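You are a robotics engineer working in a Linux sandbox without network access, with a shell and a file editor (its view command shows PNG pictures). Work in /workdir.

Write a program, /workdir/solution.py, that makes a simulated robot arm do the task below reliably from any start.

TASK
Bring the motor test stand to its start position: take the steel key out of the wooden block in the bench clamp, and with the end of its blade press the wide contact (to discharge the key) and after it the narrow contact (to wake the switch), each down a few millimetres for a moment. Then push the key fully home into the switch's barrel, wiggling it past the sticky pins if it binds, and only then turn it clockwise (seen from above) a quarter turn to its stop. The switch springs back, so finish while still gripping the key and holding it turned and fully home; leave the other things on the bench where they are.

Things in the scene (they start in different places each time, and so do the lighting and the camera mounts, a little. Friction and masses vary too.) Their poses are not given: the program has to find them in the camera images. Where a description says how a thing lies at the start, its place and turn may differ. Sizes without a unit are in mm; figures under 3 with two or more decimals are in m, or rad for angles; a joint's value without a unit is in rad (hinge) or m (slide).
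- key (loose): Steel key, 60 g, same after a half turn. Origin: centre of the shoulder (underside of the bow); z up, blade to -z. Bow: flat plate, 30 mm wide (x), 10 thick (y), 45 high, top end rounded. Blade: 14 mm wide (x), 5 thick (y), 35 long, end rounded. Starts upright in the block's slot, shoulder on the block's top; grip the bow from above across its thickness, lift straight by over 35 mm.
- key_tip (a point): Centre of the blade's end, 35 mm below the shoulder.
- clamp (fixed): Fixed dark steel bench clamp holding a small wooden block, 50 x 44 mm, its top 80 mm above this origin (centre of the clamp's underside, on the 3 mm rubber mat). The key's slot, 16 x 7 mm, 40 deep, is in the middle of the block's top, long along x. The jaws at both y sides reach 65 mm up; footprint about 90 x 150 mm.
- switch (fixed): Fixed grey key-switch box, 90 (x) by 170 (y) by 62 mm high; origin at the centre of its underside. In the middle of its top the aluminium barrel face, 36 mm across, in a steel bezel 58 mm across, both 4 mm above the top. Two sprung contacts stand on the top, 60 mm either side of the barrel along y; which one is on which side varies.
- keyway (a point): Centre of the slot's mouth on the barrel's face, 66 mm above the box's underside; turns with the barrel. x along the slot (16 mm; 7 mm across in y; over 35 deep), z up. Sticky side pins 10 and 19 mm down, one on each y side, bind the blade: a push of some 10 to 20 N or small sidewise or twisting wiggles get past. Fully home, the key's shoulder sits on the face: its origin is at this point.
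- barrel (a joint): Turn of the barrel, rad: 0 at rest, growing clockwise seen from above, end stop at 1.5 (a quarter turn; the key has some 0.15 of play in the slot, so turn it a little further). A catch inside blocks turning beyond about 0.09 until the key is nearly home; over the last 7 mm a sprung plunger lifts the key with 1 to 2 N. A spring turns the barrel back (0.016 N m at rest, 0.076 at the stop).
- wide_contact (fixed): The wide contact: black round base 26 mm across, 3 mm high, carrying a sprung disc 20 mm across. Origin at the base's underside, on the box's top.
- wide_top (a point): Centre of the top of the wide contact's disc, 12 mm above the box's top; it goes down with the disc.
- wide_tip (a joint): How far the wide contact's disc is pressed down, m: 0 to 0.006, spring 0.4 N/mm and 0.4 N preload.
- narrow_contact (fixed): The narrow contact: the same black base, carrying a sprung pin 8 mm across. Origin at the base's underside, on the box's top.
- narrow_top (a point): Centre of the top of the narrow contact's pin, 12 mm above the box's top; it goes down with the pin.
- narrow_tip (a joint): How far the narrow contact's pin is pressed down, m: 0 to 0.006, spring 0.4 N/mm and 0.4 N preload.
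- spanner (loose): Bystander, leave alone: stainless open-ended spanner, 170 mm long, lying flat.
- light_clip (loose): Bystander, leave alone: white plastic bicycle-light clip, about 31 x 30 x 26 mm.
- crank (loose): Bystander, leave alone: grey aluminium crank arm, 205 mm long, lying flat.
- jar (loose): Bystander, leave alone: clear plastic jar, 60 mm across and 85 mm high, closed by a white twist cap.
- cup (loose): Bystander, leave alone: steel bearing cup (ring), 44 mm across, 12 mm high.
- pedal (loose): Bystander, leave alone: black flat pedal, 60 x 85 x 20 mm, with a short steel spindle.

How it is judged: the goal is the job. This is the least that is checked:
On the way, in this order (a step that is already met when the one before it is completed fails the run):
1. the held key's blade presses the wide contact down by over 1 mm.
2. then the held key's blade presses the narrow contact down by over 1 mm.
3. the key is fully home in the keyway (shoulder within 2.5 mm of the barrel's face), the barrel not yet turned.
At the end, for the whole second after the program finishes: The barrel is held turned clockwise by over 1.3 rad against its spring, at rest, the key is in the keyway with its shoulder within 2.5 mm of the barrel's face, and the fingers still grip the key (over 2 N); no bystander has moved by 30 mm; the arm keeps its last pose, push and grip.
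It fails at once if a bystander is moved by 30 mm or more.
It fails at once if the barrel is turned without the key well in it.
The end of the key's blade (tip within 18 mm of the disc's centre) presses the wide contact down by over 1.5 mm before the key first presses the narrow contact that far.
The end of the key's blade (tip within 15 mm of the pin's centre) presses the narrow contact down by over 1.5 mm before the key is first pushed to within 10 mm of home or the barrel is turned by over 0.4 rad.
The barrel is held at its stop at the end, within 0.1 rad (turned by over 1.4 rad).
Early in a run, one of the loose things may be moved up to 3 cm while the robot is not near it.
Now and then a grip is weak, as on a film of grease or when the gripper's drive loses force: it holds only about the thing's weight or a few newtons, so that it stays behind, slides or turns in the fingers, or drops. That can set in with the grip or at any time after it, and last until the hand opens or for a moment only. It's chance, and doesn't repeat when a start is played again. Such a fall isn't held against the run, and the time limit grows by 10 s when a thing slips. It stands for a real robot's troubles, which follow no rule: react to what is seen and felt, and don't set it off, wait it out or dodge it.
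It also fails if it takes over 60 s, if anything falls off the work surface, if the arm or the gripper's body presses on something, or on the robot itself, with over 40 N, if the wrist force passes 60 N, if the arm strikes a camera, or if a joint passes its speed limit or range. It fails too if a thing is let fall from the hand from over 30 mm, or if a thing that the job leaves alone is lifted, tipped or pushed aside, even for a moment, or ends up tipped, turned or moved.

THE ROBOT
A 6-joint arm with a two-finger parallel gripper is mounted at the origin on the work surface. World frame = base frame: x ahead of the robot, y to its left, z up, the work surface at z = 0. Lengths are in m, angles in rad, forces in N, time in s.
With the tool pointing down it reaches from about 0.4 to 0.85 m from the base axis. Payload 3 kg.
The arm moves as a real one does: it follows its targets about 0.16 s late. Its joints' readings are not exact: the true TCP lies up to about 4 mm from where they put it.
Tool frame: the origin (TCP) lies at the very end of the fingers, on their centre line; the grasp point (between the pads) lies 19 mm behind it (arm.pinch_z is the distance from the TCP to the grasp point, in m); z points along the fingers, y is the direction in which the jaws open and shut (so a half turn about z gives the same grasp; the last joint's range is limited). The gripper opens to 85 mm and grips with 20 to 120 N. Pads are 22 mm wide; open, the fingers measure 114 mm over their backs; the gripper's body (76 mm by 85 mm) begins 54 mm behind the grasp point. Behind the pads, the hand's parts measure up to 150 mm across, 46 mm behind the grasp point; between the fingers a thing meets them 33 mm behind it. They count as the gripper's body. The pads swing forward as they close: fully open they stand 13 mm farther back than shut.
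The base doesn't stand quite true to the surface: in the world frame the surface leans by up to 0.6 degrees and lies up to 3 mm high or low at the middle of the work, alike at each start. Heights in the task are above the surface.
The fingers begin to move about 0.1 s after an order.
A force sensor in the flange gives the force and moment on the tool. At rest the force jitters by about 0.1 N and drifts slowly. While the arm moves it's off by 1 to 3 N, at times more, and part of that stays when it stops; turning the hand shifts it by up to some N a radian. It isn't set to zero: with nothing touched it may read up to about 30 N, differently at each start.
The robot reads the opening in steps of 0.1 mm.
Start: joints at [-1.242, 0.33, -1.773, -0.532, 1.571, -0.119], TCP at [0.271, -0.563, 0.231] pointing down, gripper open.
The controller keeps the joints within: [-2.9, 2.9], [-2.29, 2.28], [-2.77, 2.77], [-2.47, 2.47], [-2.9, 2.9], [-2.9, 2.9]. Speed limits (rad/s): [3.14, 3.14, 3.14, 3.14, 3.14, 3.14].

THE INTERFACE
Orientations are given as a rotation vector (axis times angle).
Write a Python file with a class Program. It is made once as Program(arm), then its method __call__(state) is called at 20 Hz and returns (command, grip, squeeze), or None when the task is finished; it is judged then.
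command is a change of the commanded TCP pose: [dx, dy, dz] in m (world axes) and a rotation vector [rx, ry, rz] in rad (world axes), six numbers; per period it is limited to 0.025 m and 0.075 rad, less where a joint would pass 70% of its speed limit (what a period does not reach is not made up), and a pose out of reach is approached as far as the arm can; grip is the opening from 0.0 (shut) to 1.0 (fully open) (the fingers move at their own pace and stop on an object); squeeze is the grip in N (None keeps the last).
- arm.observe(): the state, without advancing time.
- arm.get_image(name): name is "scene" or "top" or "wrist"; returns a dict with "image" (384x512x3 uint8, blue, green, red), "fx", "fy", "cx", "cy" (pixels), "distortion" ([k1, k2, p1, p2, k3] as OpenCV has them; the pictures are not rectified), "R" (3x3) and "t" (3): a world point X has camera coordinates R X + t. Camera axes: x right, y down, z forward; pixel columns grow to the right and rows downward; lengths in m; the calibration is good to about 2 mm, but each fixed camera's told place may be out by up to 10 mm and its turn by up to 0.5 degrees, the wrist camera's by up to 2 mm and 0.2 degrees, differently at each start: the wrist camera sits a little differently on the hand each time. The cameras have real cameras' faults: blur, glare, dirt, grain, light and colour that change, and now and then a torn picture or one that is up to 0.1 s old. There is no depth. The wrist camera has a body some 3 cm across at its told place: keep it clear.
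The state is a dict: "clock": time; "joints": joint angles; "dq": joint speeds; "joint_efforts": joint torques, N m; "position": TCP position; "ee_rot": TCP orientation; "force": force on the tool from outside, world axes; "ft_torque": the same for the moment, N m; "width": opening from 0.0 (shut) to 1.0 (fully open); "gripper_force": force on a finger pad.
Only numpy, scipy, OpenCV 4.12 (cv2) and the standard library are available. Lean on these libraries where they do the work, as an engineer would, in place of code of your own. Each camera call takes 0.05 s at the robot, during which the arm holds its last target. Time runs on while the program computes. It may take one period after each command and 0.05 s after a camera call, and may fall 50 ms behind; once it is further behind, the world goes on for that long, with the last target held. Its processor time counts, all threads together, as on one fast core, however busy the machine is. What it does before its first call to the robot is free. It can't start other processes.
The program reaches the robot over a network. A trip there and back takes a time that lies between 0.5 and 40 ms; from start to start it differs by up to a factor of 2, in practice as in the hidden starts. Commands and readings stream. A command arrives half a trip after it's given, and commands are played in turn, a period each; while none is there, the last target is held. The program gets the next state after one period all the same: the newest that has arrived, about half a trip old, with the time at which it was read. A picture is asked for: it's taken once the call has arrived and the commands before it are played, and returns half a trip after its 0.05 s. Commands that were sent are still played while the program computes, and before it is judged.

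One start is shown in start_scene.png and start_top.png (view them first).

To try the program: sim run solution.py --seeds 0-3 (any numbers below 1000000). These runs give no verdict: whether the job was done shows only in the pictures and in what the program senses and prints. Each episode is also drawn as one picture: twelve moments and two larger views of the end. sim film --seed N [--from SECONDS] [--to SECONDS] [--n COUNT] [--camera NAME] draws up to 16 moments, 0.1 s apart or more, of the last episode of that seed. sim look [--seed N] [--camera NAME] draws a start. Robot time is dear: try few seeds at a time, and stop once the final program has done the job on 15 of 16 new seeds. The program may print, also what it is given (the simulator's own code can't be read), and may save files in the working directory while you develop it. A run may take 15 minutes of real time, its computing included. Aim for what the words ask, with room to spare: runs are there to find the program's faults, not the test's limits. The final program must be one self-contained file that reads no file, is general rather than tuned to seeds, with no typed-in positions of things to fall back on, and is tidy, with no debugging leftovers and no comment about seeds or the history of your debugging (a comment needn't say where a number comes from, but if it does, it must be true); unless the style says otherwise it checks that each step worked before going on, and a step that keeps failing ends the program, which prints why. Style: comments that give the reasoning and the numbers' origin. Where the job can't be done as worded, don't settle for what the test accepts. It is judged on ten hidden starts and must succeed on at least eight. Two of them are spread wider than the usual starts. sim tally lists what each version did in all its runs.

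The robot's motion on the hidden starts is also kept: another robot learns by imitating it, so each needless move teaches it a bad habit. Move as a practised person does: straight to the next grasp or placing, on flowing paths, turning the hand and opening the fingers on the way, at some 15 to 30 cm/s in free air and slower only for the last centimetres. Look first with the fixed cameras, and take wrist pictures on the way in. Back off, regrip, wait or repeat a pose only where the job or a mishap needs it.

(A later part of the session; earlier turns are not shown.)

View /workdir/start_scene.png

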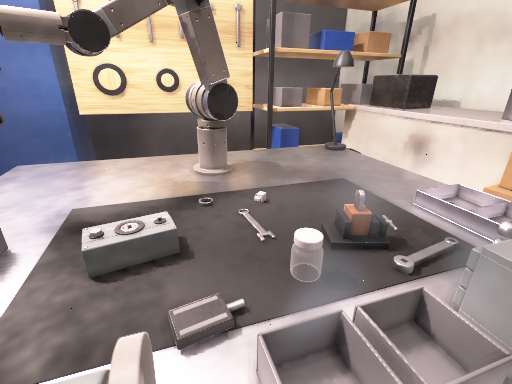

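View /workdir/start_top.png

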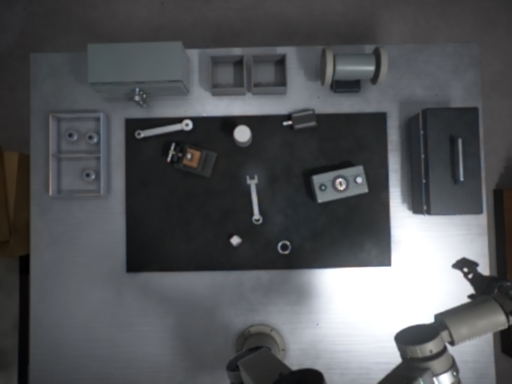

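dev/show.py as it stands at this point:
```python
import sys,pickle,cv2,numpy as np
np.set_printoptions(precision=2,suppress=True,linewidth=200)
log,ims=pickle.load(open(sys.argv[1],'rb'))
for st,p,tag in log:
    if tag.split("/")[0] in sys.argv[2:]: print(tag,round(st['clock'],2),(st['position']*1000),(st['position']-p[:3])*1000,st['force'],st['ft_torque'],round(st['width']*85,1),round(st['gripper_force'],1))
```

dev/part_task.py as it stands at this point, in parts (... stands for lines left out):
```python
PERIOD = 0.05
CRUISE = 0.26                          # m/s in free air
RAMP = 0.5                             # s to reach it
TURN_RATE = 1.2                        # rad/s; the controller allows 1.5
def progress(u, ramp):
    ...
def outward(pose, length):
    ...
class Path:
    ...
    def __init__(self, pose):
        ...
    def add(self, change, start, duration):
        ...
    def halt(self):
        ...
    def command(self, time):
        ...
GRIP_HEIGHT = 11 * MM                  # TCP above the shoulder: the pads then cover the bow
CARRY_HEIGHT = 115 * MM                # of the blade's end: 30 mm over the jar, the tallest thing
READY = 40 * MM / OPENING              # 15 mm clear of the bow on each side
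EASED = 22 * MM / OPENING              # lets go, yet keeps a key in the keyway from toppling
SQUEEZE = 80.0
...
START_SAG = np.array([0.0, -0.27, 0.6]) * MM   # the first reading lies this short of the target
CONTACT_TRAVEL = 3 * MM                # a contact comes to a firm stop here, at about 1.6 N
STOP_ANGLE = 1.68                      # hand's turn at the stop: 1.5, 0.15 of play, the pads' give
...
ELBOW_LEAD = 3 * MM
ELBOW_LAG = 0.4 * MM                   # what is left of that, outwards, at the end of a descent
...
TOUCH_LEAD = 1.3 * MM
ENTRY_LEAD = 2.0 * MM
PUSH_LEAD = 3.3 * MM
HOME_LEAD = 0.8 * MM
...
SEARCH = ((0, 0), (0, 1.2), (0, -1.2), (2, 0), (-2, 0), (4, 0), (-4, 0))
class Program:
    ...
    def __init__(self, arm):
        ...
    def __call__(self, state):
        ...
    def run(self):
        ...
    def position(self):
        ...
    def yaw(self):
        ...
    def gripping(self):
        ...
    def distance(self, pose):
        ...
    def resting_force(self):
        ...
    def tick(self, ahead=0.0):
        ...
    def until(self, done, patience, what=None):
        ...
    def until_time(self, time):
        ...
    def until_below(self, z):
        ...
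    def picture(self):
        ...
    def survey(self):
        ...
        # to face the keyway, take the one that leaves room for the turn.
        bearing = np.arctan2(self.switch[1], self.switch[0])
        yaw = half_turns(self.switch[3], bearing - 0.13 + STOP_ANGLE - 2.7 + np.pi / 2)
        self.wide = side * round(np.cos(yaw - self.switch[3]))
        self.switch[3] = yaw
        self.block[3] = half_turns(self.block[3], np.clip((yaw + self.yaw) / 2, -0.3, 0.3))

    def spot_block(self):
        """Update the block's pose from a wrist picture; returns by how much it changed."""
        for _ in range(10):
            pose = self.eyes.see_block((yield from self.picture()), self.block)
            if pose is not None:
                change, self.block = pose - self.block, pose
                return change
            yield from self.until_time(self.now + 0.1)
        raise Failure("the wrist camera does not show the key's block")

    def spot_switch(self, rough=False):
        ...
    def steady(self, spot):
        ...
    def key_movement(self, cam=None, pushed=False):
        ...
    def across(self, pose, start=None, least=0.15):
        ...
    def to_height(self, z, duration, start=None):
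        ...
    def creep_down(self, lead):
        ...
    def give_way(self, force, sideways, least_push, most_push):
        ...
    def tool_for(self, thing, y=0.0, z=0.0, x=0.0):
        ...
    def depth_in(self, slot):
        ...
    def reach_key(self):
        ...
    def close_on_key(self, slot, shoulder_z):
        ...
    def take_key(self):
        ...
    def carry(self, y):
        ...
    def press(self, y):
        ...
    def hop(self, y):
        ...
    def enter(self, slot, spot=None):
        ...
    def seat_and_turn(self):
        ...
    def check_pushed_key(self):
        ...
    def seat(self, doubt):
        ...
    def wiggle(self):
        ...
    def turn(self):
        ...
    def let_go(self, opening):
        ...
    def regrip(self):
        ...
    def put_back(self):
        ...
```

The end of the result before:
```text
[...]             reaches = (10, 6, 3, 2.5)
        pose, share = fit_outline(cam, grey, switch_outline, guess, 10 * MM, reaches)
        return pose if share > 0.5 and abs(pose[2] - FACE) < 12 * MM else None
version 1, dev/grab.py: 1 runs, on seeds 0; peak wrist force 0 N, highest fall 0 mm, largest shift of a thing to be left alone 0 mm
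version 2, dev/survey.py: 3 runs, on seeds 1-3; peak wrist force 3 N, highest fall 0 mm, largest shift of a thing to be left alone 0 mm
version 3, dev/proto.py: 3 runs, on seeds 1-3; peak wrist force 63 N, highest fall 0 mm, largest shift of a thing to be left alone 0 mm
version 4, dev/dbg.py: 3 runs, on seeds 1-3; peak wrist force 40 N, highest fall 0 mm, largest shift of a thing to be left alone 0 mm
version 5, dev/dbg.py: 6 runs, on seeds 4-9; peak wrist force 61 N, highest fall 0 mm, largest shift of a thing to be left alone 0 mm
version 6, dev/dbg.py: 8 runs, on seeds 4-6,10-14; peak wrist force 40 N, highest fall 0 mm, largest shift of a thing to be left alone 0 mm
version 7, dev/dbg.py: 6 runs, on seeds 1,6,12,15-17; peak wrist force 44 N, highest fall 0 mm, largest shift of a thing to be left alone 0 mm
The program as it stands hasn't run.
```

```bash
cd /workdir; ls dev data | head -60; grep -n "def spot_block" dev/part_task.py; sed -n '/def spot_block/,/def take_key/p' dev/part_task.py
```

```bash
cd /workdir; python3 dev/show.py data/r_4576261.pkl take_key put_back carry press hop enter seat_and_turn | cut -c1-200 | awk 'NR%2==0' | head -230
```

```text
data:
g_1799214465795.pkl
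old
old2
p_43777.pkl
p_63200.pkl
r_1121147.pkl
r_12428185.pkl
r_15382259.pkl
r_4576261.pkl
r_6612391.pkl
r_9063351.pkl
s_1799214801167.pkl
s_1799214801695.pkl
s_1799214801726.pkl
top

dev:
build.sh
c0.py
cur.py
dbg.py
grab.py
part_hand.py
part_log.py
part_task.py
part_vision.py
proto.py
show.py
survey.py
t0.py
t1.py
t10.py
t11.py
t12.py
t2.py
t3.py
t4.py
t5.py
t6.py
t7.py
t8.py
t9.py
vis0.py
vis1.py
207:    def spot_block(self):
    def spot_block(self):
        """Update the block's pose from a wrist picture; returns by how much it changed."""
        for _ in range(10):
            pose = self.eyes.see_block((yield from self.picture()), self.block)
            if pose is not None:
                change, self.block = pose - self.block, pose
                return change
            yield from self.until_time(self.now + 0.1)
        raise Failure("the wrist camera does not show the key's block")

    def spot_switch(self, rough=False):
        """Likewise for the switch. The same picture shows whether the key is still in place."""
        for _ in range(10):
            cam = yield from self.picture()
            pose = self.eyes.see_switch(cam, self.switch, rough)
            if pose is not None:
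                change, self.switch = pose - self.switch, pose
                rows = yield from self.key_movement(cam)
                if rows is not None:
                    self.key = self.key_view.after_swinging(self.key, rows)
                    raise Slipped("the key moved in the fingers")
                return change
            rough = True
            yield from self.until_time(self.now + 0.1)
        raise Failure("the wrist camera does not show the switch")

    def steady(self, spot):
        """Look until a sighting agrees with the one before: a picture may be stale or torn."""
        for _ in range(4):
            if np.linalg.norm((yield from spot())[:3]) < 3.5 * MM:
                return
        raise Failure("the wrist pictures do not agree with each other")

    def key_movement(self, cam=None, pushed=False):
        """The key's silhouette rows if two pictures show that it has moved, else None.

        A key that is being pushed on can only have moved into the hand.
        """
        for _ in range(2):
            rows = self.key_view.moved(cam or (yield from self.picture()), self.key, pushed)
            if rows is None:
                return None
            cam = None
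        return rows

    # ------------------------------------------------------------ moving

    def across(self, pose, start=None, least=0.15):
        """Add a level stroke to a pose's x, y and yaw; returns the time at which it ends."""
        change = (pose - self.path.goal) * (1, 1, 0, 1)
        cruising = max(np.linalg.norm(change[:2]) / CRUISE, abs(change[3]) / TURN_RATE)
        duration = max(cruising + min(RAMP, np.sqrt(cruising)), least)
        return self.path.add(change, start or self.now, duration)

    def to_height(self, z, duration, start=None):
        return self.path.add(UP * (z - self.path.goal[2]), start or self.now, duration)

    def creep_down(self, lead):
        self.path.goal[2] = min(self.path.goal[2], self.position[2] - lead)

    def give_way(self, force, sideways, least_push, most_push):
        """Yield to what the force exceeds these bounds by; slowly, as the arm answers late."""
        allowed = np.clip(force, (-sideways, -sideways, least_push), (sideways, sideways, most_push))
        self.path.goal[:3] += np.clip((force - allowed) * 0.008, -0.2, 0.2) * MM

    def tool_for(self, thing, y=0.0, z=0.0, x=0.0):
        """The tool's pose that puts the blade's end at (x, y, z) in a thing's frame."""
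        return offset(thing, x - self.key[0], y - self.key[1], z + BLADE - self.key[2])

    def depth_in(self, slot):
        return self.tool_for(slot)[2] - self.position[2]

    # ------------------------------------------------------------ the steps

    def reach_key(self):
        """One sweep to the key, corrected by wrist pictures on the way in."""
        self.grip = READY
        end = self.across(self.block)
        self.to_height(self.block[2] + 80 * MM, end - self.now)
        yield from self.until(lambda: self.distance(self.block) < 0.1, 8, "reach the clamp")
        change = yield from self.spot_block()
        self.switch[:2] += change[:2]      # the top camera's error is much the same there
        end = self.across(self.block, least=max(0.45, end - self.now))
        self.to_height(self.block[2] + GRIP_HEIGHT, 1.05, end - 0.35)
        yield from self.until(lambda: self.distance(self.block) < 25 * MM, 3, "reach the clamp")
        yield from self.spot_block()
        self.across(self.block - outward(self.block, ELBOW_LAG), least=0.3)
        yield from self.until_below(self.block[2] + 60 * MM)
        yield from self.steady(self.spot_block)
        self.across(self.block - outward(self.block, ELBOW_LAG), least=0.25)
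        self.to_height(self.block[2] + GRIP_HEIGHT, 0.25)

    def close_on_key(self, slot, shoulder_z):
        """Shut the fingers as the hand arrives at a key that stands in a slot."""
        yield from self.until(lambda: abs(self.position[2] - self.path.goal[2]) < 3 * MM, 4,
                              "reach the key")
        yield from self.until(lambda: self.distance(slot) < 2 * MM, 0.8)
        self.grip = 0.0
        yield from self.until(lambda: self.state["gripper_force"] > SQUEEZE / 2, 1.2)
        if not self.gripping:
            raise Failure("the fingers did not find the key upright in the slot")
        self.holding, self.last_firm = True, self.now
        # The fingers centre the key across its thickness.
        along = ((slot[:3] - self.position) @ yaw_matrix(slot[3]))[0]
        self.key = np.array([along, 0.0, shoulder_z - self.position[2]])

    def take_key(self):
```

```text
take_key/close_on_key 3.41 [ 616.34 -137.71  111.48] [ 3.56  0.81 21.24] [-9.12  9.87  0.88] [ 0.22  0.28 -0.38] 40.0 0.0
take_key/close_on_key 3.51 [ 615.7  -137.47  101.69] [ 2.79  1.12 10.87] [-8.45  9.15  0.84] [ 0.21  0.28 -0.4 ] 40.0 0.0
take_key/close_on_key 3.61 [ 614.75 -137.15   94.63] [1.83 1.45 3.85] [-9.48  8.48  1.06] [ 0.21  0.31 -0.4 ] 40.0 0.0
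take_key/close_on_key 3.71 [ 614.27 -136.97   92.16] [1.35 1.62 1.38] [-9.58  9.12  1.12] [ 0.22  0.28 -0.42] 40.0 0.0
take_key/close_on_key 3.81 [ 614.05 -136.88   91.54] [1.13 1.72 0.76] [-9.4   8.85  1.27] [ 0.23  0.28 -0.41] 38.6 0.0
take_key/close_on_key 3.91 [ 613.79 -136.82   91.18] [0.87 1.78 0.39] [-9.33  9.19  0.93] [ 0.25  0.3  -0.42] 24.3 0.0
take_key/close_on_key 4.01 [ 613.71 -136.91   91.12] [0.79 1.69 0.34] [-4.47 -1.44  2.44] [-1.95 -0.87 -0.44] 9.5 22.3
take_key 4.11 [ 613.6  -137.76   91.18] [ 0.53  0.87 -0.22] [-8.93  9.31  2.4 ] [ 0.27  0.27 -0.41] 8.9 79.7
take_key 4.21 [ 613.52 -138.22   91.21] [-2.29  1.03 -4.2 ] [-8.73 10.14  1.31] [ 0.34  0.25 -0.4 ] 8.9 79.4
take_key 4.31 [ 613.45 -138.47   91.2 ] [ -2.4    0.78 -13.4 ] [-9.09  9.17  0.72] [ 0.24  0.28 -0.39] 9.7 18.0
take_key 4.41 [ 612.08 -137.97   89.72] [ -3.77   1.28 -28.62] [-8.91  9.51 -0.45] [ 0.17  0.22 -0.4 ] 9.9 3.5
take_key 4.51 [ 612.41 -138.21   95.8 ] [ -3.06   0.96 -38.08] [-9.51  8.4   0.64] [ 0.23  0.28 -0.41] 9.9 1.2
carry 4.61 [ 613.78 -138.72  109.14] [ -0.18   0.01 -38.48] [-9.3   9.03  0.96] [ 0.24  0.27 -0.4 ] 9.8 2.9
carry 4.71 [ 613.76 -138.71  123.53] [  1.35  -2.81 -33.28] [-9.53  9.    1.45] [ 0.23  0.27 -0.4 ] 9.5 3.1
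put_back/let_go 4.81 [ 612.92 -138.41  137.38] [  0.5   -2.5  -19.43] [-8.55  9.48  1.29] [ 0.25  0.27 -0.41] 0.1 0.0
put_back/let_go 4.91 [ 611.72 -137.99  147.85] [-0.69 -2.08 -8.96] [-8.82  9.52  1.4 ] [ 0.24  0.27 -0.4 ] 1.3 0.0
put_back/let_go 5.01 [ 611.48 -137.87  152.98] [-0.93 -1.97 -3.83] [-9.34  9.31  1.39] [ 0.23  0.3  -0.43] 15.7 0.0
put_back/let_go 5.11 [ 611.48 -137.9   154.83] [-0.93 -2.   -1.98] [-8.95  9.    0.83] [ 0.23  0.28 -0.42] 30.6 0.0
take_key/close_on_key 5.21 [ 611.61 -137.95  155.67] [-1.53  0.19 -1.14] [-9.35  9.04  0.92] [ 0.23  0.3  -0.42] 39.9 0.0
take_key/close_on_key 5.31 [ 611.81 -138.    156.11] [-1.5   0.68 -0.61] [-9.43  9.23  0.84] [ 0.24  0.29 -0.43] 40.0 0.0
take_key/close_on_key 5.41 [ 612.66 -138.33  157.07] [-0.65  0.35  2.6 ] [-9.32  9.57  1.16] [ 0.23  0.27 -0.4 ] 40.0 0.0
take_key/close_on_key 5.51 [ 613.33 -138.52  157.81] [ 0.02  0.17 10.69] [-9.29  9.15  1.81] [ 0.22  0.29 -0.43] 40.0 0.0
take_key/close_on_key 5.61 [ 613.34 -138.53  157.59] [ 0.03  0.15 23.2 ] [-9.17  9.03  3.28] [ 0.21  0.28 -0.4 ] 40.0 0.0
take_key/close_on_key 5.71 [ 615.44 -139.33  153.87] [ 2.13 -0.64 34.98] [-9.11  9.56  2.02] [ 0.23  0.29 -0.43] 40.0 0.0
take_key/close_on_key 5.81 [ 616.11 -139.55  143.01] [ 2.8  -0.86 38.32] [-9.77  8.86  2.22] [ 0.21  0.29 -0.42] 40.0 0.0
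take_key/close_on_key 5.91 [ 616.04 -139.45  128.71] [ 2.73 -0.77 33.52] [-9.38  9.31  1.49] [ 0.22  0.27 -0.41] 40.0 0.0
take_key/close_on_key 6.01 [ 616.   -139.47  114.64] [ 2.69 -0.79 23.37] [-9.5   9.35  0.91] [ 0.23  0.29 -0.42] 40.0 0.0
take_key/close_on_key 6.11 [ 615.81 -139.43  103.63] [ 2.5  -0.75 12.85] [-10.13   9.19   1.35] [ 0.21  0.3  -0.43] 40.0 0.0
take_key/close_on_key 6.21 [ 614.97 -139.13   96.34] [ 1.66 -0.44  5.56] [-9.35  9.29  1.89] [ 0.2   0.28 -0.4 ] 40.0 0.0
take_key/close_on_key 6.31 [ 614.39 -138.92   93.13] [ 1.07 -0.23  2.35] [-9.26  9.3   1.17] [ 0.23  0.29 -0.41] 40.0 0.0
take_key/close_on_key 6.41 [ 614.02 -138.81   91.94] [ 0.71 -0.12  1.16] [-9.57  9.45  1.11] [ 0.22  0.31 -0.41] 40.0 0.0
take_key/close_on_key 6.51 [ 613.81 -138.72   91.41] [ 0.49 -0.03  0.62] [-9.47  9.19  1.06] [ 0.22  0.31 -0.41] 31.7 0.0
take_key/close_on_key 6.61 [ 613.64 -138.65   91.12] [0.33 0.03 0.34] [-9.26  9.02  1.06] [ 0.22  0.28 -0.41] 16.8 0.0
take_key 6.71 [ 613.74 -138.68   91.19] [0.43 0.   0.33] [-9.02  8.79  3.33] [ 0.2   0.23 -0.4 ] 8.9 79.5
take_key 6.81 [ 613.75 -138.72   91.23] [-1.22  0.34 -1.59] [-8.96  8.86  2.67] [ 0.22  0.26 -0.4 ] 8.9 79.5
take_key 6.91 [ 613.75 -138.73   91.23] [-2.49  0.62 -8.11] [-9.1   8.81  2.61] [ 0.21  0.26 -0.41] 8.9 79.5
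take_key 7.01 [ 613.71 -138.68   91.16] [ -2.53   0.67 -19.86] [-8.47  8.76  6.38] [ 0.16  0.11 -0.42] 8.9 79.6
take_key 7.11 [ 612.89 -137.96   91.77] [ -3.3    1.37 -34.32] [ 0.78 13.2  -2.24] [ 1.06 -2.04 -0.44] 8.9 78.9
take_key 7.21 [ 612.98 -137.88  100.07] [ -2.2    1.23 -41.1 ] [-2.75 11.38 -1.46] [ 0.8  -1.15 -0.41] 8.9 78.9
carry 7.31 [ 613.05 -137.88  112.94] [ -0.47   0.07 -39.92] [-4.93 11.33  0.17] [ 0.63 -0.74 -0.4 ] 8.9 78.9
carry 7.41 [ 612.61 -137.82  127.26] [  0.59  -5.33 -32.11] [-8.77  8.84  1.65] [ 0.19  0.26 -0.39] 8.9 79.0
carry 7.51 [ 611.12 -137.29  139.4 ] [  1.78 -17.52 -21.92] [-9.18  8.89  0.14] [ 0.24  0.27 -0.42] 8.9 79.0
carry 7.61 [ 610.39 -134.06  149.86] [  5.25 -34.36 -11.55] [-9.84  8.09  0.36] [ 0.18  0.31 -0.41] 8.9 79.0
carry 7.71 [ 612.09 -124.81  159.48] [ 12.12 -49.74  -1.93] [-8.37  8.8   2.66] [ 0.15  0.22 -0.4 ] 8.9 79.0
carry 7.81 [ 608.08 -107.43  160.57] [ 13.46 -57.81  -0.83] [-8.78  9.03  0.89] [ 0.2   0.28 -0.41] 8.9 79.0
carry 7.91 [602.47 -84.91 159.69] [ 13.19 -60.73  -1.71] [-9.34  8.73  0.59] [ 0.21  0.28 -0.4 ] 8.9 79.1
carry 8.01 [597.64 -60.39 160.04] [ 13.7  -61.66  -1.37] [-8.84  8.85 -0.18] [ 0.22  0.28 -0.43] 8.9 79.0
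carry 8.11 [592.41 -35.2  160.06] [ 13.81 -61.91  -1.34] [-8.82  8.91  0.66] [ 0.23  0.27 -0.41] 8.9 79.0
carry 8.21 [587.18  -9.78 160.15] [ 13.92 -61.94  -1.26] [-8.32  9.37  0.62] [ 0.26  0.27 -0.45] 8.9 79.0
carry 8.31 [581.88  15.67 160.15] [ 13.95 -61.93  -1.25] [-8.54  8.95  0.27] [ 0.25  0.26 -0.43] 8.9 79.0
carry 8.41 [576.58  41.12 160.17] [ 13.99 -61.93  -1.23] [-8.52 10.44  0.32] [ 0.26  0.26 -0.44] 8.9 79.0
carry 8.51 [571.27  66.54 160.18] [ 14.02 -61.96  -1.23] [-8.51 10.7   0.56] [ 0.25  0.26 -0.46] 8.9 79.0
carry 8.61 [565.96  92.01 160.18] [ 14.   -61.69  -1.23] [-8.93 10.18  0.01] [ 0.28  0.26 -0.47] 8.9 79.0
carry/until_below 8.71 [560.65 117.48 160.2 ] [ 16.19 -71.63  -1.14] [-8.09  9.99  2.61] [ 0.26  0.3  -0.45] 8.9 79.0
carry/until_below 8.89 [549.08 163.19 160.18] [  8.13 -35.14   0.29] [-9.02 10.84  0.7 ] [ 0.29  0.27 -0.46] 8.9 79.0
carry/until_below 8.99 [544.37 179.75 160.64] [  7.08 -21.84   5.45] [-7.42 11.29  1.2 ] [ 0.33  0.26 -0.47] 8.9 79.0
carry/until_below 9.09 [540.54 191.87 160.27] [  4.92 -10.17  13.  ] [-8.39 11.02 -0.27] [ 0.3   0.32 -0.45] 8.9 79.0
carry/until_below 9.19 [540.65 198.99 159.93] [ 5.11 -3.07 21.93] [-7.1  10.46  1.86] [ 0.34  0.2  -0.47] 8.9 79.0
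carry/until_below 9.29 [538.44 201.43 152.56] [ 2.9  -0.63 22.49] [-7.46 10.39  0.92] [ 0.26  0.27 -0.45] 8.9 79.0
carry/steady/spot_switch 9.39 [536.93 202.05 142.9 ] [ 1.39 -0.01 18.57] [-7.22 10.16 -0.03] [ 0.28  0.26 -0.43] 8.9 79.0
press/until_below 9.57 [535.91 202.2  128.6 ] [0.22 0.11 5.74] [-7.64 10.94  0.23] [ 0.29  0.25 -0.46] 8.9 79.0
press/until_below 9.68 [535.74 202.24 125.39] [-0.42  0.09  5.66] [-8.04 10.8   0.81] [ 0.28  0.28 -0.48] 8.9 79.0
press/until_below 9.78 [535.87 202.32 123.45] [-0.44  0.14  4.73] [-7.73 10.78  0.9 ] [ 0.27  0.26 -0.47] 8.9 79.0
press 9.88 [536.13 202.4  121.01] [-0.18  0.22  2.29] [-8.08 11.18  0.94] [ 0.28  0.28 -0.49] 8.9 79.0
press 9.97 [536.3  202.43 119.46] [-0.01  0.26  1.3 ] [-8.18 11.22  1.35] [ 0.29  0.32 -0.48] 8.9 79.1
press 10.07 [536.42 202.3  118.96] [0.11 0.13 1.3 ] [-8.03 11.72  2.29] [ 0.34  0.29 -0.5 ] 8.9 79.1
press 10.18 [536.5  202.21 118.5 ] [0.19 0.04 1.3 ] [-7.97 11.25  2.53] [ 0.31  0.32 -0.49] 8.9 79.1
hop 10.28 [536.73 202.28 118.29] [ 0.42  0.11 -0.1 ] [-8.69 10.79  7.78] [ 0.24  0.51 -0.47] 8.9 79.8
hop 10.38 [536.99 202.33 118.28] [ 0.11  0.01 -5.46] [-9.3  10.57  9.64] [ 0.22  0.58 -0.48] 8.9 80.2
hop 10.47 [536.97 202.32 118.23] [ -1.65  -0.38 -10.86] [-9.16 10.43  9.34] [ 0.26  0.56 -0.48] 8.9 80.2
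hop 10.57 [535.92 202.1  118.34] [ -2.84   1.97 -11.94] [-6.96 10.75  6.03] [ 0.37  0.07 -0.48] 8.9 79.9
hop 10.68 [534.59 201.76 120.31] [-2.73 10.79 -9.97] [-8.21 10.27  0.61] [ 0.27  0.31 -0.5 ] 8.9 79.4
hop 10.78 [535.43 201.97 124.83] [ 0.77 27.93 -5.45] [-8.51 10.3  -0.77] [ 0.3   0.29 -0.47] 8.9 79.3
hop 10.88 [538.04 196.99 130.11] [ 6.95 45.75 -0.17] [-6.83 11.6   1.91] [ 0.38  0.17 -0.48] 8.9 79.3
hop 10.97 [534.99 181.82 129.5 ] [ 7.72 54.92 -0.78] [-8.43 10.89  0.25] [ 0.35  0.29 -0.48] 8.9 79.3
hop 11.07 [532.15 161.03 129.59] [ 8.16 55.07 -0.69] [-8.13 11.42  1.08] [ 0.32  0.24 -0.45] 8.9 79.3
hop 11.18 [528.85 138.11 129.69] [ 7.06 46.15 -0.36] [-7.2   9.9   0.91] [ 0.26  0.3  -0.48] 8.9 79.3
hop 11.28 [525.6  116.88 129.7 ] [ 5.   31.33  1.15] [-8.82  9.38  1.39] [ 0.24  0.27 -0.47] 8.9 79.3
press/until_below 11.38 [523.12 100.56 129.55] [ 5.02 16.77  5.27] [-8.16 10.31  0.13] [ 0.25  0.25 -0.5 ] 8.9 79.3
press/until_below 11.56 [520.22  86.7  127.34] [3.69 2.76 5.78] [-7.83 10.53  0.71] [ 0.28  0.25 -0.47] 8.9 79.3
press/until_below 11.66 [519.22  84.83 126.75] [2.82 0.86 7.3 ] [-7.37 10.13  0.57] [ 0.28  0.25 -0.46] 8.9 79.3
press/until_below 11.76 [518.38  84.32 125.86] [1.98 0.35 6.54] [-7.24 11.29  1.3 ] [ 0.28  0.27 -0.46] 8.9 79.2
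press/until_below 11.86 [517.42  84.14 122.94] [1.02 0.17 3.62] [-7.69 10.38  0.69] [ 0.29  0.26 -0.46] 8.9 79.2
press 11.96 [516.95  84.05 121.12] [0.55 0.08 1.8 ] [-7.81 10.36  0.27] [ 0.28  0.27 -0.47] 8.9 79.2
press 12.06 [516.77  84.   120.29] [0.36 0.03 1.3 ] [-8.15 10.84  1.42] [ 0.28  0.25 -0.48] 8.9 79.3
press 12.16 [516.68  83.99 119.84] [0.28 0.01 1.3 ] [-7.95 10.67  1.22] [ 0.28  0.25 -0.48] 8.9 79.3
press 12.26 [516.6   83.99 119.37] [0.19 0.02 1.3 ] [-7.89 10.37  1.64] [ 0.27  0.25 -0.47] 8.9 79.3
press 12.36 [516.56  83.98 118.86] [0.16 0.01 1.3 ] [-7.69  9.99  2.25] [ 0.28  0.25 -0.45] 8.9 79.3
press 12.46 [516.53  83.98 118.32] [0.13 0.01 1.3 ] [-7.72 10.52  2.53] [ 0.28  0.23 -0.47] 8.9 79.3
hop 12.56 [516.59  83.99 117.9 ] [0.19 0.02 0.96] [-8.06 10.25  5.42] [ 0.25  0.38 -0.44] 8.9 79.4
hop 12.66 [516.92  83.98 117.75] [ 0.43 -0.01 -2.59] [-9.22 10.07  9.97] [ 0.24  0.64 -0.45] 8.9 80.2
hop 12.76 [517.04  83.98 117.75] [-0.81 -0.38 -9.04] [-8.72 10.32  9.58] [ 0.28  0.53 -0.45] 8.9 80.2
hop 12.86 [516.78  83.95 117.8 ] [ -2.6   -1.82 -12.39] [-7.22 10.64  2.39] [ 0.3   0.17 -0.48] 9.4 40.1
hop 12.96 [514.02  83.91 118.88] [ -6.48  -8.26 -11.48] [-7.81 10.42  0.14] [ 0.28  0.28 -0.44] 9.9 5.2
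hop 13.06 [516.55  83.96 124.26] [ -6.1  -21.34  -6.1 ] [-7.37 10.23 -0.32] [ 0.29  0.24 -0.48] 8.6 83.4
hop 13.16 [519.29  87.45 127.49] [ -6.03 -34.22  -2.87] [-7.5  10.19 -0.15] [ 0.23  0.25 -0.46] 8.6 83.4
hop 13.26 [522.47  98.56 131.44] [ -5.09 -36.85   1.58] [-8.83  9.76 -0.6 ] [ 0.24  0.3  -0.47] 8.6 83.5
hop/steady/spot_switch 13.36 [525.5  113.93 133.13] [ -2.79 -29.63   9.38] [-8.14 10.07  0.74] [ 0.29  0.27 -0.48] 8.6 83.6
enter/until_below 13.55 [526.78 137.77 126.62] [ 0.18 -5.48  9.64] [-7.9  11.34  0.04] [ 0.32  0.26 -0.45] 8.6 83.6
enter/until_below 13.65 [526.77 141.95 122.73] [ 0.49 -1.12  7.04] [-7.82 10.62  0.38] [ 0.29  0.28 -0.47] 8.6 83.6
enter/until_below 13.75 [528.98 143.28 120.76] [2.7  0.22 5.13] [-7.23 10.73  0.69] [ 0.28  0.25 -0.47] 8.6 83.6
enter 13.85 [529.27 143.45 118.95] [3.01 0.4  3.32] [-7.45 10.31  0.74] [ 0.27  0.26 -0.45] 8.6 83.6
enter 14.03 [527.47 143.2  116.56] [1.32 0.2  0.93] [-7.84 10.45  0.53] [ 0.27  0.26 -0.46] 8.6 83.6
enter 14.13 [527.01 143.12 116.17] [0.85 0.12 0.53] [-7.96 10.69  0.65] [ 0.3   0.26 -0.47] 8.6 83.6
enter 14.23 [526.64 143.1  115.89] [0.48 0.1  2.  ] [-7.76 10.76  0.42] [ 0.29  0.26 -0.47] 8.6 83.6
enter 14.33 [526.53 143.1  115.52] [0.38 0.1  2.  ] [-7.61 10.99  0.53] [ 0.29  0.27 -0.48] 8.6 83.6
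enter 14.43 [526.36 143.04 114.41] [0.2  0.04 2.  ] [-7.68 11.12  0.54] [ 0.28  0.28 -0.48] 8.6 83.6
enter 14.53 [526.3  143.07 113.69] [0.14 0.07 2.  ] [-8.08 10.55  0.78] [ 0.29  0.27 -0.47] 8.6 83.6
enter 14.63 [526.25 143.03 112.76] [0.09 0.03 2.  ] [-7.81 10.81  0.91] [ 0.28  0.28 -0.49] 8.6 83.6
enter 14.73 [526.25 143.04 111.95] [0.09 0.03 2.  ] [-7.88 10.5   1.33] [ 0.26  0.29 -0.46] 8.6 83.6
enter 14.83 [526.22 143.05 111.09] [0.06 0.05 2.  ] [-7.74 10.31  1.11] [ 0.27  0.3  -0.45] 8.6 83.6
enter 14.93 [526.21 143.05 110.22] [0.05 0.05 2.  ] [-7.82 10.81  1.05] [ 0.28  0.27 -0.47] 8.6 83.6
enter 15.03 [526.21 143.06 109.38] [0.06 0.05 2.  ] [-7.58 10.53  0.95] [ 0.28  0.25 -0.45] 8.6 83.6
seat_and_turn/seat 15.13 [526.21 143.06 108.53] [0.05 0.05 3.3 ] [-7.34 11.04  0.8 ] [ 0.28  0.27 -0.46] 8.6 83.6
seat_and_turn/seat 15.23 [526.23 143.04 107.65] [0.09 0.03 3.3 ] [-7.43 10.51  1.3 ] [ 0.27  0.27 -0.46] 8.6 83.6
seat_and_turn/seat 15.33 [526.32 142.99 106.25] [ 0.22 -0.02  3.3 ] [-8.44  7.69  3.69] [-0.38  0.43 -0.43] 8.6 84.2
seat_and_turn/seat 15.43 [526.38 142.77 104.89] [ 0.35 -0.24  3.3 ] [-8.32  6.41  3.72] [-0.95  0.45 -0.46] 8.6 84.1
seat_and_turn/seat 15.53 [526.16 142.7  103.36] [ 0.24 -0.3   3.3 ] [-8.59  5.23  2.09] [-1.04  0.46 -0.47] 8.6 83.9
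seat_and_turn/seat 15.63 [525.97 142.69 101.83] [ 0.16 -0.32  3.3 ] [-8.37  6.16  1.47] [-0.83  0.46 -0.49] 8.6 83.7
seat_and_turn/seat 15.73 [525.96 142.72 100.45] [ 0.25 -0.29  3.3 ] [-8.36  7.17  1.59] [-0.74  0.43 -0.49] 8.6 83.8
seat_and_turn/seat 15.83 [525.9  142.72  99.  ] [ 0.28 -0.3   3.3 ] [-8.03  6.19  1.23] [-0.74  0.4  -0.45] 8.6 83.9
seat_and_turn/seat 15.93 [526.21 142.8   98.02] [ 0.64 -0.22  4.07] [-8.8   8.87  6.92] [-0.12  0.47 -0.46] 8.6 84.8
seat_and_turn/seat 16.12 [526.2  142.83  95.97] [ 0.62 -0.18  3.3 ] [-6.84 11.11  5.63] [ 0.43 -0.03 -0.47] 8.6 84.4
seat_and_turn/seat 16.22 [525.92 142.82  94.61] [ 0.35 -0.2   3.3 ] [-7.45 11.89  3.97] [ 0.67  0.15 -0.48] 8.6 84.2
seat_and_turn/seat 16.32 [525.62 142.84  93.03] [ 0.05 -0.17  3.3 ] [-7.46 11.8   1.83] [ 0.65  0.17 -0.47] 8.6 83.9
seat_and_turn/seat 16.42 [525.59 142.81  91.64] [ 0.02 -0.2   3.3 ] [-7.36 11.75  2.03] [ 0.57  0.24 -0.47] 8.6 83.9
seat_and_turn/seat 16.52 [525.61 142.85  90.19] [ 0.04 -0.17  3.3 ] [-7.24 11.63  2.24] [ 0.55  0.21 -0.45] 8.6 83.9
seat_and_turn/seat/check_pushed_key/key_movement 16.62 [525.53 143.1   88.75] [-0.05  0.09  3.3 ] [-7.7   8.29  1.47] [-0.17  0.31 -0.46] 8.6 84.0
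seat_and_turn/seat 16.8 [525.56 143.12  86.24] [-0.02  0.11  3.3 ] [-8.25  8.07  2.4 ] [-0.19  0.35 -0.47] 8.6 84.1
seat_and_turn/seat 16.9 [525.59 143.11  85.21] [0.02 0.1  3.3 ] [-8.47  8.14  3.83] [-0.2   0.45 -0.46] 8.6 84.2
seat_and_turn/seat 17.0 [525.66 143.1   83.68] [0.09 0.09 3.3 ] [-8.47  8.05  3.41] [-0.22  0.39 -0.48] 8.6 84.2
seat_and_turn/seat 17.1 [525.66 143.11  82.36] [0.09 0.1  3.3 ] [-8.37  8.32  4.18] [-0.22  0.41 -0.48] 8.6 84.2
seat_and_turn/seat 17.2 [525.66 143.13  80.95] [0.08 0.12 2.42] [-8.52  8.25  4.23] [-0.21  0.43 -0.48] 8.6 84.3
seat_and_turn/seat 17.3 [526.31 143.17  80.46] [0.74 0.16 1.94] [-13.6    6.63  20.39] [-0.59  1.55 -0.49] 8.6 86.7
seat_and_turn/seat 17.4 [526.84 143.22  80.41] [1.27 0.21 1.88] [-12.89   5.49  25.14] [-0.89  1.51 -0.48] 8.6 87.4
seat_and_turn/seat 17.5 [526.97 143.24  80.35] [1.4  0.23 1.82] [-13.01   5.28  26.16] [-0.96  1.59 -0.49] 8.6 87.6
seat_and_turn/seat 17.6 [527.01 143.27  80.34] [1.44 0.25 1.79] [-12.38   4.99  25.89] [-0.95  1.36 -0.49] 8.6 87.6
seat_and_turn/seat 17.7 [527.05 143.24  80.39] [1.48 0.23 1.83] [-12.44   5.1   25.89] [-0.97  1.42 -0.49] 8.6 87.6
seat_and_turn/seat 17.8 [527.03 143.24  80.36] [1.46 0.23 1.8 ] [-12.33   4.99  26.06] [-0.97  1.42 -0.48] 8.6 87.6
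seat_and_turn/seat 17.9 [527.03 143.24  80.35] [1.46 0.23 1.78] [-12.46   4.81  26.21] [-0.98  1.43 -0.49] 8.6 87.6
seat_and_turn/seat 18.0 [527.08 143.25  80.39] [1.51 0.24 1.87] [-9.55  4.99 24.14] [-0.87  0.66 -0.51] 8.6 87.4
seat_and_turn/seat 18.1 [527.06 143.27  80.39] [1.48 0.25 1.86] [-8.99  5.04 24.6 ] [-0.87  0.65 -0.5 ] 8.6 87.4
seat_and_turn/seat 18.2 [527.09 143.22  80.39] [1.51 0.2  1.86] [-8.69  4.56 25.25] [-1.01  0.67 -0.46] 8.6 87.4
seat_and_turn/seat 18.3 [527.05 143.23  80.36] [1.47 0.21 1.83] [-9.    3.87 25.36] [-1.14  0.75 -0.45] 8.6 87.4
seat_and_turn/seat 18.4 [527.05 143.23  80.36] [1.48 0.22 1.84] [-8.65  4.07 25.58] [-1.11  0.72 -0.46] 8.6 87.4
seat_and_turn/seat 18.5 [527.07 143.23  80.39] [1.49 0.22 1.86] [-9.12  4.26 25.26] [-1.05  0.69 -0.47] 8.6 87.3
seat_and_turn/seat 18.6 [527.06 143.25  80.37] [1.48 0.24 1.84] [-8.64  5.   24.44] [-0.94  0.68 -0.45] 8.6 87.3
seat_and_turn/seat 18.7 [527.06 143.25  80.37] [1.48 0.23 1.84] [-8.62  5.13 24.76] [-0.86  0.66 -0.48] 8.6 87.3
seat_and_turn/seat 18.8 [527.07 143.25  80.4 ] [1.5  0.24 1.87] [-8.86  5.32 25.18] [-0.91  0.64 -0.43] 8.6 87.3
seat_and_turn/seat 18.9 [527.08 143.22  80.39] [1.5  0.21 1.86] [-8.88  4.09 24.7 ] [-1.08  0.69 -0.43] 8.6 87.4
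seat_and_turn/seat 19.0 [527.06 143.21  80.36] [1.48 0.2  1.83] [-9.15  4.18 25.11] [-1.13  0.74 -0.45] 8.6 87.4
seat_and_turn/seat 19.1 [527.07 143.24  80.38] [1.5  0.23 1.85] [-8.8   4.53 25.08] [-1.04  0.72 -0.45] 8.6 87.4
seat_and_turn/seat 19.2 [527.05 143.24  80.38] [1.48 0.22 1.85] [-8.68  4.82 24.97] [-1.02  0.69 -0.46] 8.6 87.3
seat_and_turn/seat 19.3 [527.06 143.26  80.39] [1.49 0.25 1.86] [-8.48  5.52 24.93] [-0.91  0.65 -0.45] 8.6 87.3
seat_and_turn/seat 19.4 [527.04 143.23  80.34] [1.47 0.22 1.81] [-8.82  5.3  24.79] [-0.85  0.65 -0.48] 8.6 87.3
seat_and_turn/seat 19.5 [527.08 143.24  80.37] [1.5  0.22 1.84] [-9.03  5.2  24.6 ] [-0.98  0.69 -0.46] 8.6 87.4
seat_and_turn/seat 19.6 [527.08 143.23  80.4 ] [1.51 0.22 1.87] [-8.82  3.76 25.24] [-1.13  0.72 -0.44] 8.6 87.4
seat_and_turn/seat 19.7 [527.06 143.22  80.37] [1.49 0.21 1.85] [-8.91  3.84 25.11] [-1.11  0.73 -0.45] 8.6 87.4
seat_and_turn/seat 19.8 [527.06 143.22  80.34] [1.49 0.21 1.81] [-8.58  4.47 24.87] [-1.06  0.71 -0.46] 8.6 87.4
seat_and_turn/seat 19.9 [527.04 143.24  80.35] [1.46 0.22 1.82] [-8.65  5.   24.83] [-0.94  0.66 -0.46] 8.6 87.3
seat_and_turn/seat 20.0 [527.06 143.29  80.38] [1.49 0.28 1.85] [-8.83  5.85 25.2 ] [-0.84  0.66 -0.51] 8.6 87.3
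seat_and_turn/seat 20.1 [527.08 143.27  80.39] [1.5  0.26 1.86] [-8.74  5.05 24.95] [-0.89  0.65 -0.45] 8.6 87.3
seat_and_turn/seat 20.2 [527.06 143.22  80.38] [1.49 0.21 1.85] [-8.75  4.16 25.4 ] [-1.08  0.72 -0.44] 8.6 87.4
seat_and_turn/seat 20.3 [527.06 143.23  80.38] [1.49 0.22 1.85] [-8.94  4.12 25.15] [-1.12  0.71 -0.46] 8.6 87.4
seat_and_turn/seat 20.4 [527.06 143.23  80.37] [1.48 0.21 1.84] [-9.27  4.8  25.04] [-1.06  0.71 -0.48] 8.6 87.4
seat_and_turn/seat 20.5 [527.06 143.25  80.38] [1.49 0.24 1.85] [-9.38  4.53 25.24] [-1.01  0.7  -0.47] 8.6 87.3
seat_and_turn/seat 20.6 [527.06 143.25  80.37] [1.49 0.24 1.84] [-9.11  4.5  25.09] [-0.89  0.67 -0.46] 8.6 87.3
seat_and_turn/seat 20.7 [527.06 143.23  80.38] [1.49 0.22 1.85] [-8.84  5.34 24.44] [-0.86  0.64 -0.49] 8.6 87.3
seat_and_turn/seat 20.8 [527.06 143.24  80.37] [1.49 0.22 1.85] [-8.93  4.57 24.54] [-0.99  0.69 -0.45] 8.6 87.4
seat_and_turn/seat 20.9 [527.04 143.21  80.34] [1.47 0.2  1.82] [-9.1   3.93 24.91] [-1.12  0.74 -0.43] 8.6 87.4
seat_and_turn/seat 21.0 [527.05 143.25  80.38] [1.48 0.24 1.85] [-9.3   3.87 25.01] [-1.13  0.73 -0.46] 8.6 87.4
seat_and_turn/seat 21.1 [527.07 143.23  80.39] [1.5  0.21 1.86] [-8.48  3.81 24.81] [-1.06  0.69 -0.44] 8.6 87.3
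seat_and_turn/seat 21.2 [527.06 143.24  80.38] [1.49 0.23 1.85] [-9.1  4.6 24.2] [-0.94  0.67 -0.48] 8.6 87.3
seat_and_turn/seat 21.3 [527.07 143.24  80.38] [1.5  0.23 1.85] [-8.49  5.44 24.67] [-0.87  0.64 -0.48] 8.6 87.3
seat_and_turn/seat 21.4 [527.1  143.22  80.41] [1.53 0.21 1.88] [-8.84  4.96 25.12] [-0.9   0.67 -0.44] 8.6 87.3
seat_and_turn/seat 21.5 [527.04 143.25  80.35] [1.46 0.23 1.82] [-9.24  4.46 25.23] [-1.09  0.73 -0.48] 8.6 87.4
seat_and_turn/seat 21.6 [527.06 143.26  80.38] [1.48 0.25 1.85] [-9.01  4.23 24.99] [-1.12  0.72 -0.45] 8.6 87.4
seat_and_turn/seat 21.7 [527.06 143.23  80.38] [1.49 0.21 1.85] [-9.06  4.6  25.13] [-1.07  0.71 -0.46] 8.6 87.4
seat_and_turn/seat 21.8 [527.04 143.22  80.36] [1.47 0.21 1.83] [-8.78  4.83 24.6 ] [-1.    0.67 -0.47] 8.6 87.3
seat_and_turn/seat 21.9 [527.07 143.26  80.38] [1.49 0.25 1.85] [-9.12  5.7  24.9 ] [-0.88  0.66 -0.49] 8.6 87.3
seat_and_turn/seat 22.0 [527.05 143.28  80.36] [1.47 0.27 1.83] [-9.08  5.45 24.34] [-0.85  0.64 -0.51] 8.6 87.3
seat_and_turn/seat 22.1 [527.05 143.25  80.38] [1.47 0.24 1.85] [-9.29  5.25 24.75] [-0.98  0.69 -0.47] 8.6 87.4
seat_and_turn/seat 22.2 [527.05 143.23  80.36] [1.48 0.21 1.83] [-9.    4.35 25.36] [-1.09  0.72 -0.45] 8.6 87.4
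seat_and_turn/seat 22.3 [527.05 143.23  80.37] [1.48 0.22 1.84] [-9.34  4.57 25.  ] [-1.11  0.73 -0.47] 8.6 87.4
seat_and_turn/seat 22.4 [527.06 143.25  80.38] [1.49 0.24 1.85] [-9.43  4.56 24.54] [-1.04  0.71 -0.46] 8.6 87.3
seat_and_turn/seat 22.5 [527.05 143.25  80.36] [1.47 0.24 1.83] [-9.23  4.73 24.42] [-0.94  0.69 -0.47] 8.6 87.3
seat_and_turn/seat 22.6 [527.06 143.22  80.37] [1.49 0.21 1.84] [-9.1   5.46 24.07] [-0.83  0.63 -0.5 ] 8.6 87.3
seat_and_turn/seat 22.7 [527.06 143.25  80.38] [1.49 0.23 1.85] [-9.33  5.73 24.17] [-0.87  0.65 -0.46] 8.6 87.3
seat_and_turn/seat 22.8 [527.05 143.23  80.35] [1.48 0.22 1.83] [-9.09  4.77 25.3 ] [-1.08  0.72 -0.46] 8.6 87.4
```

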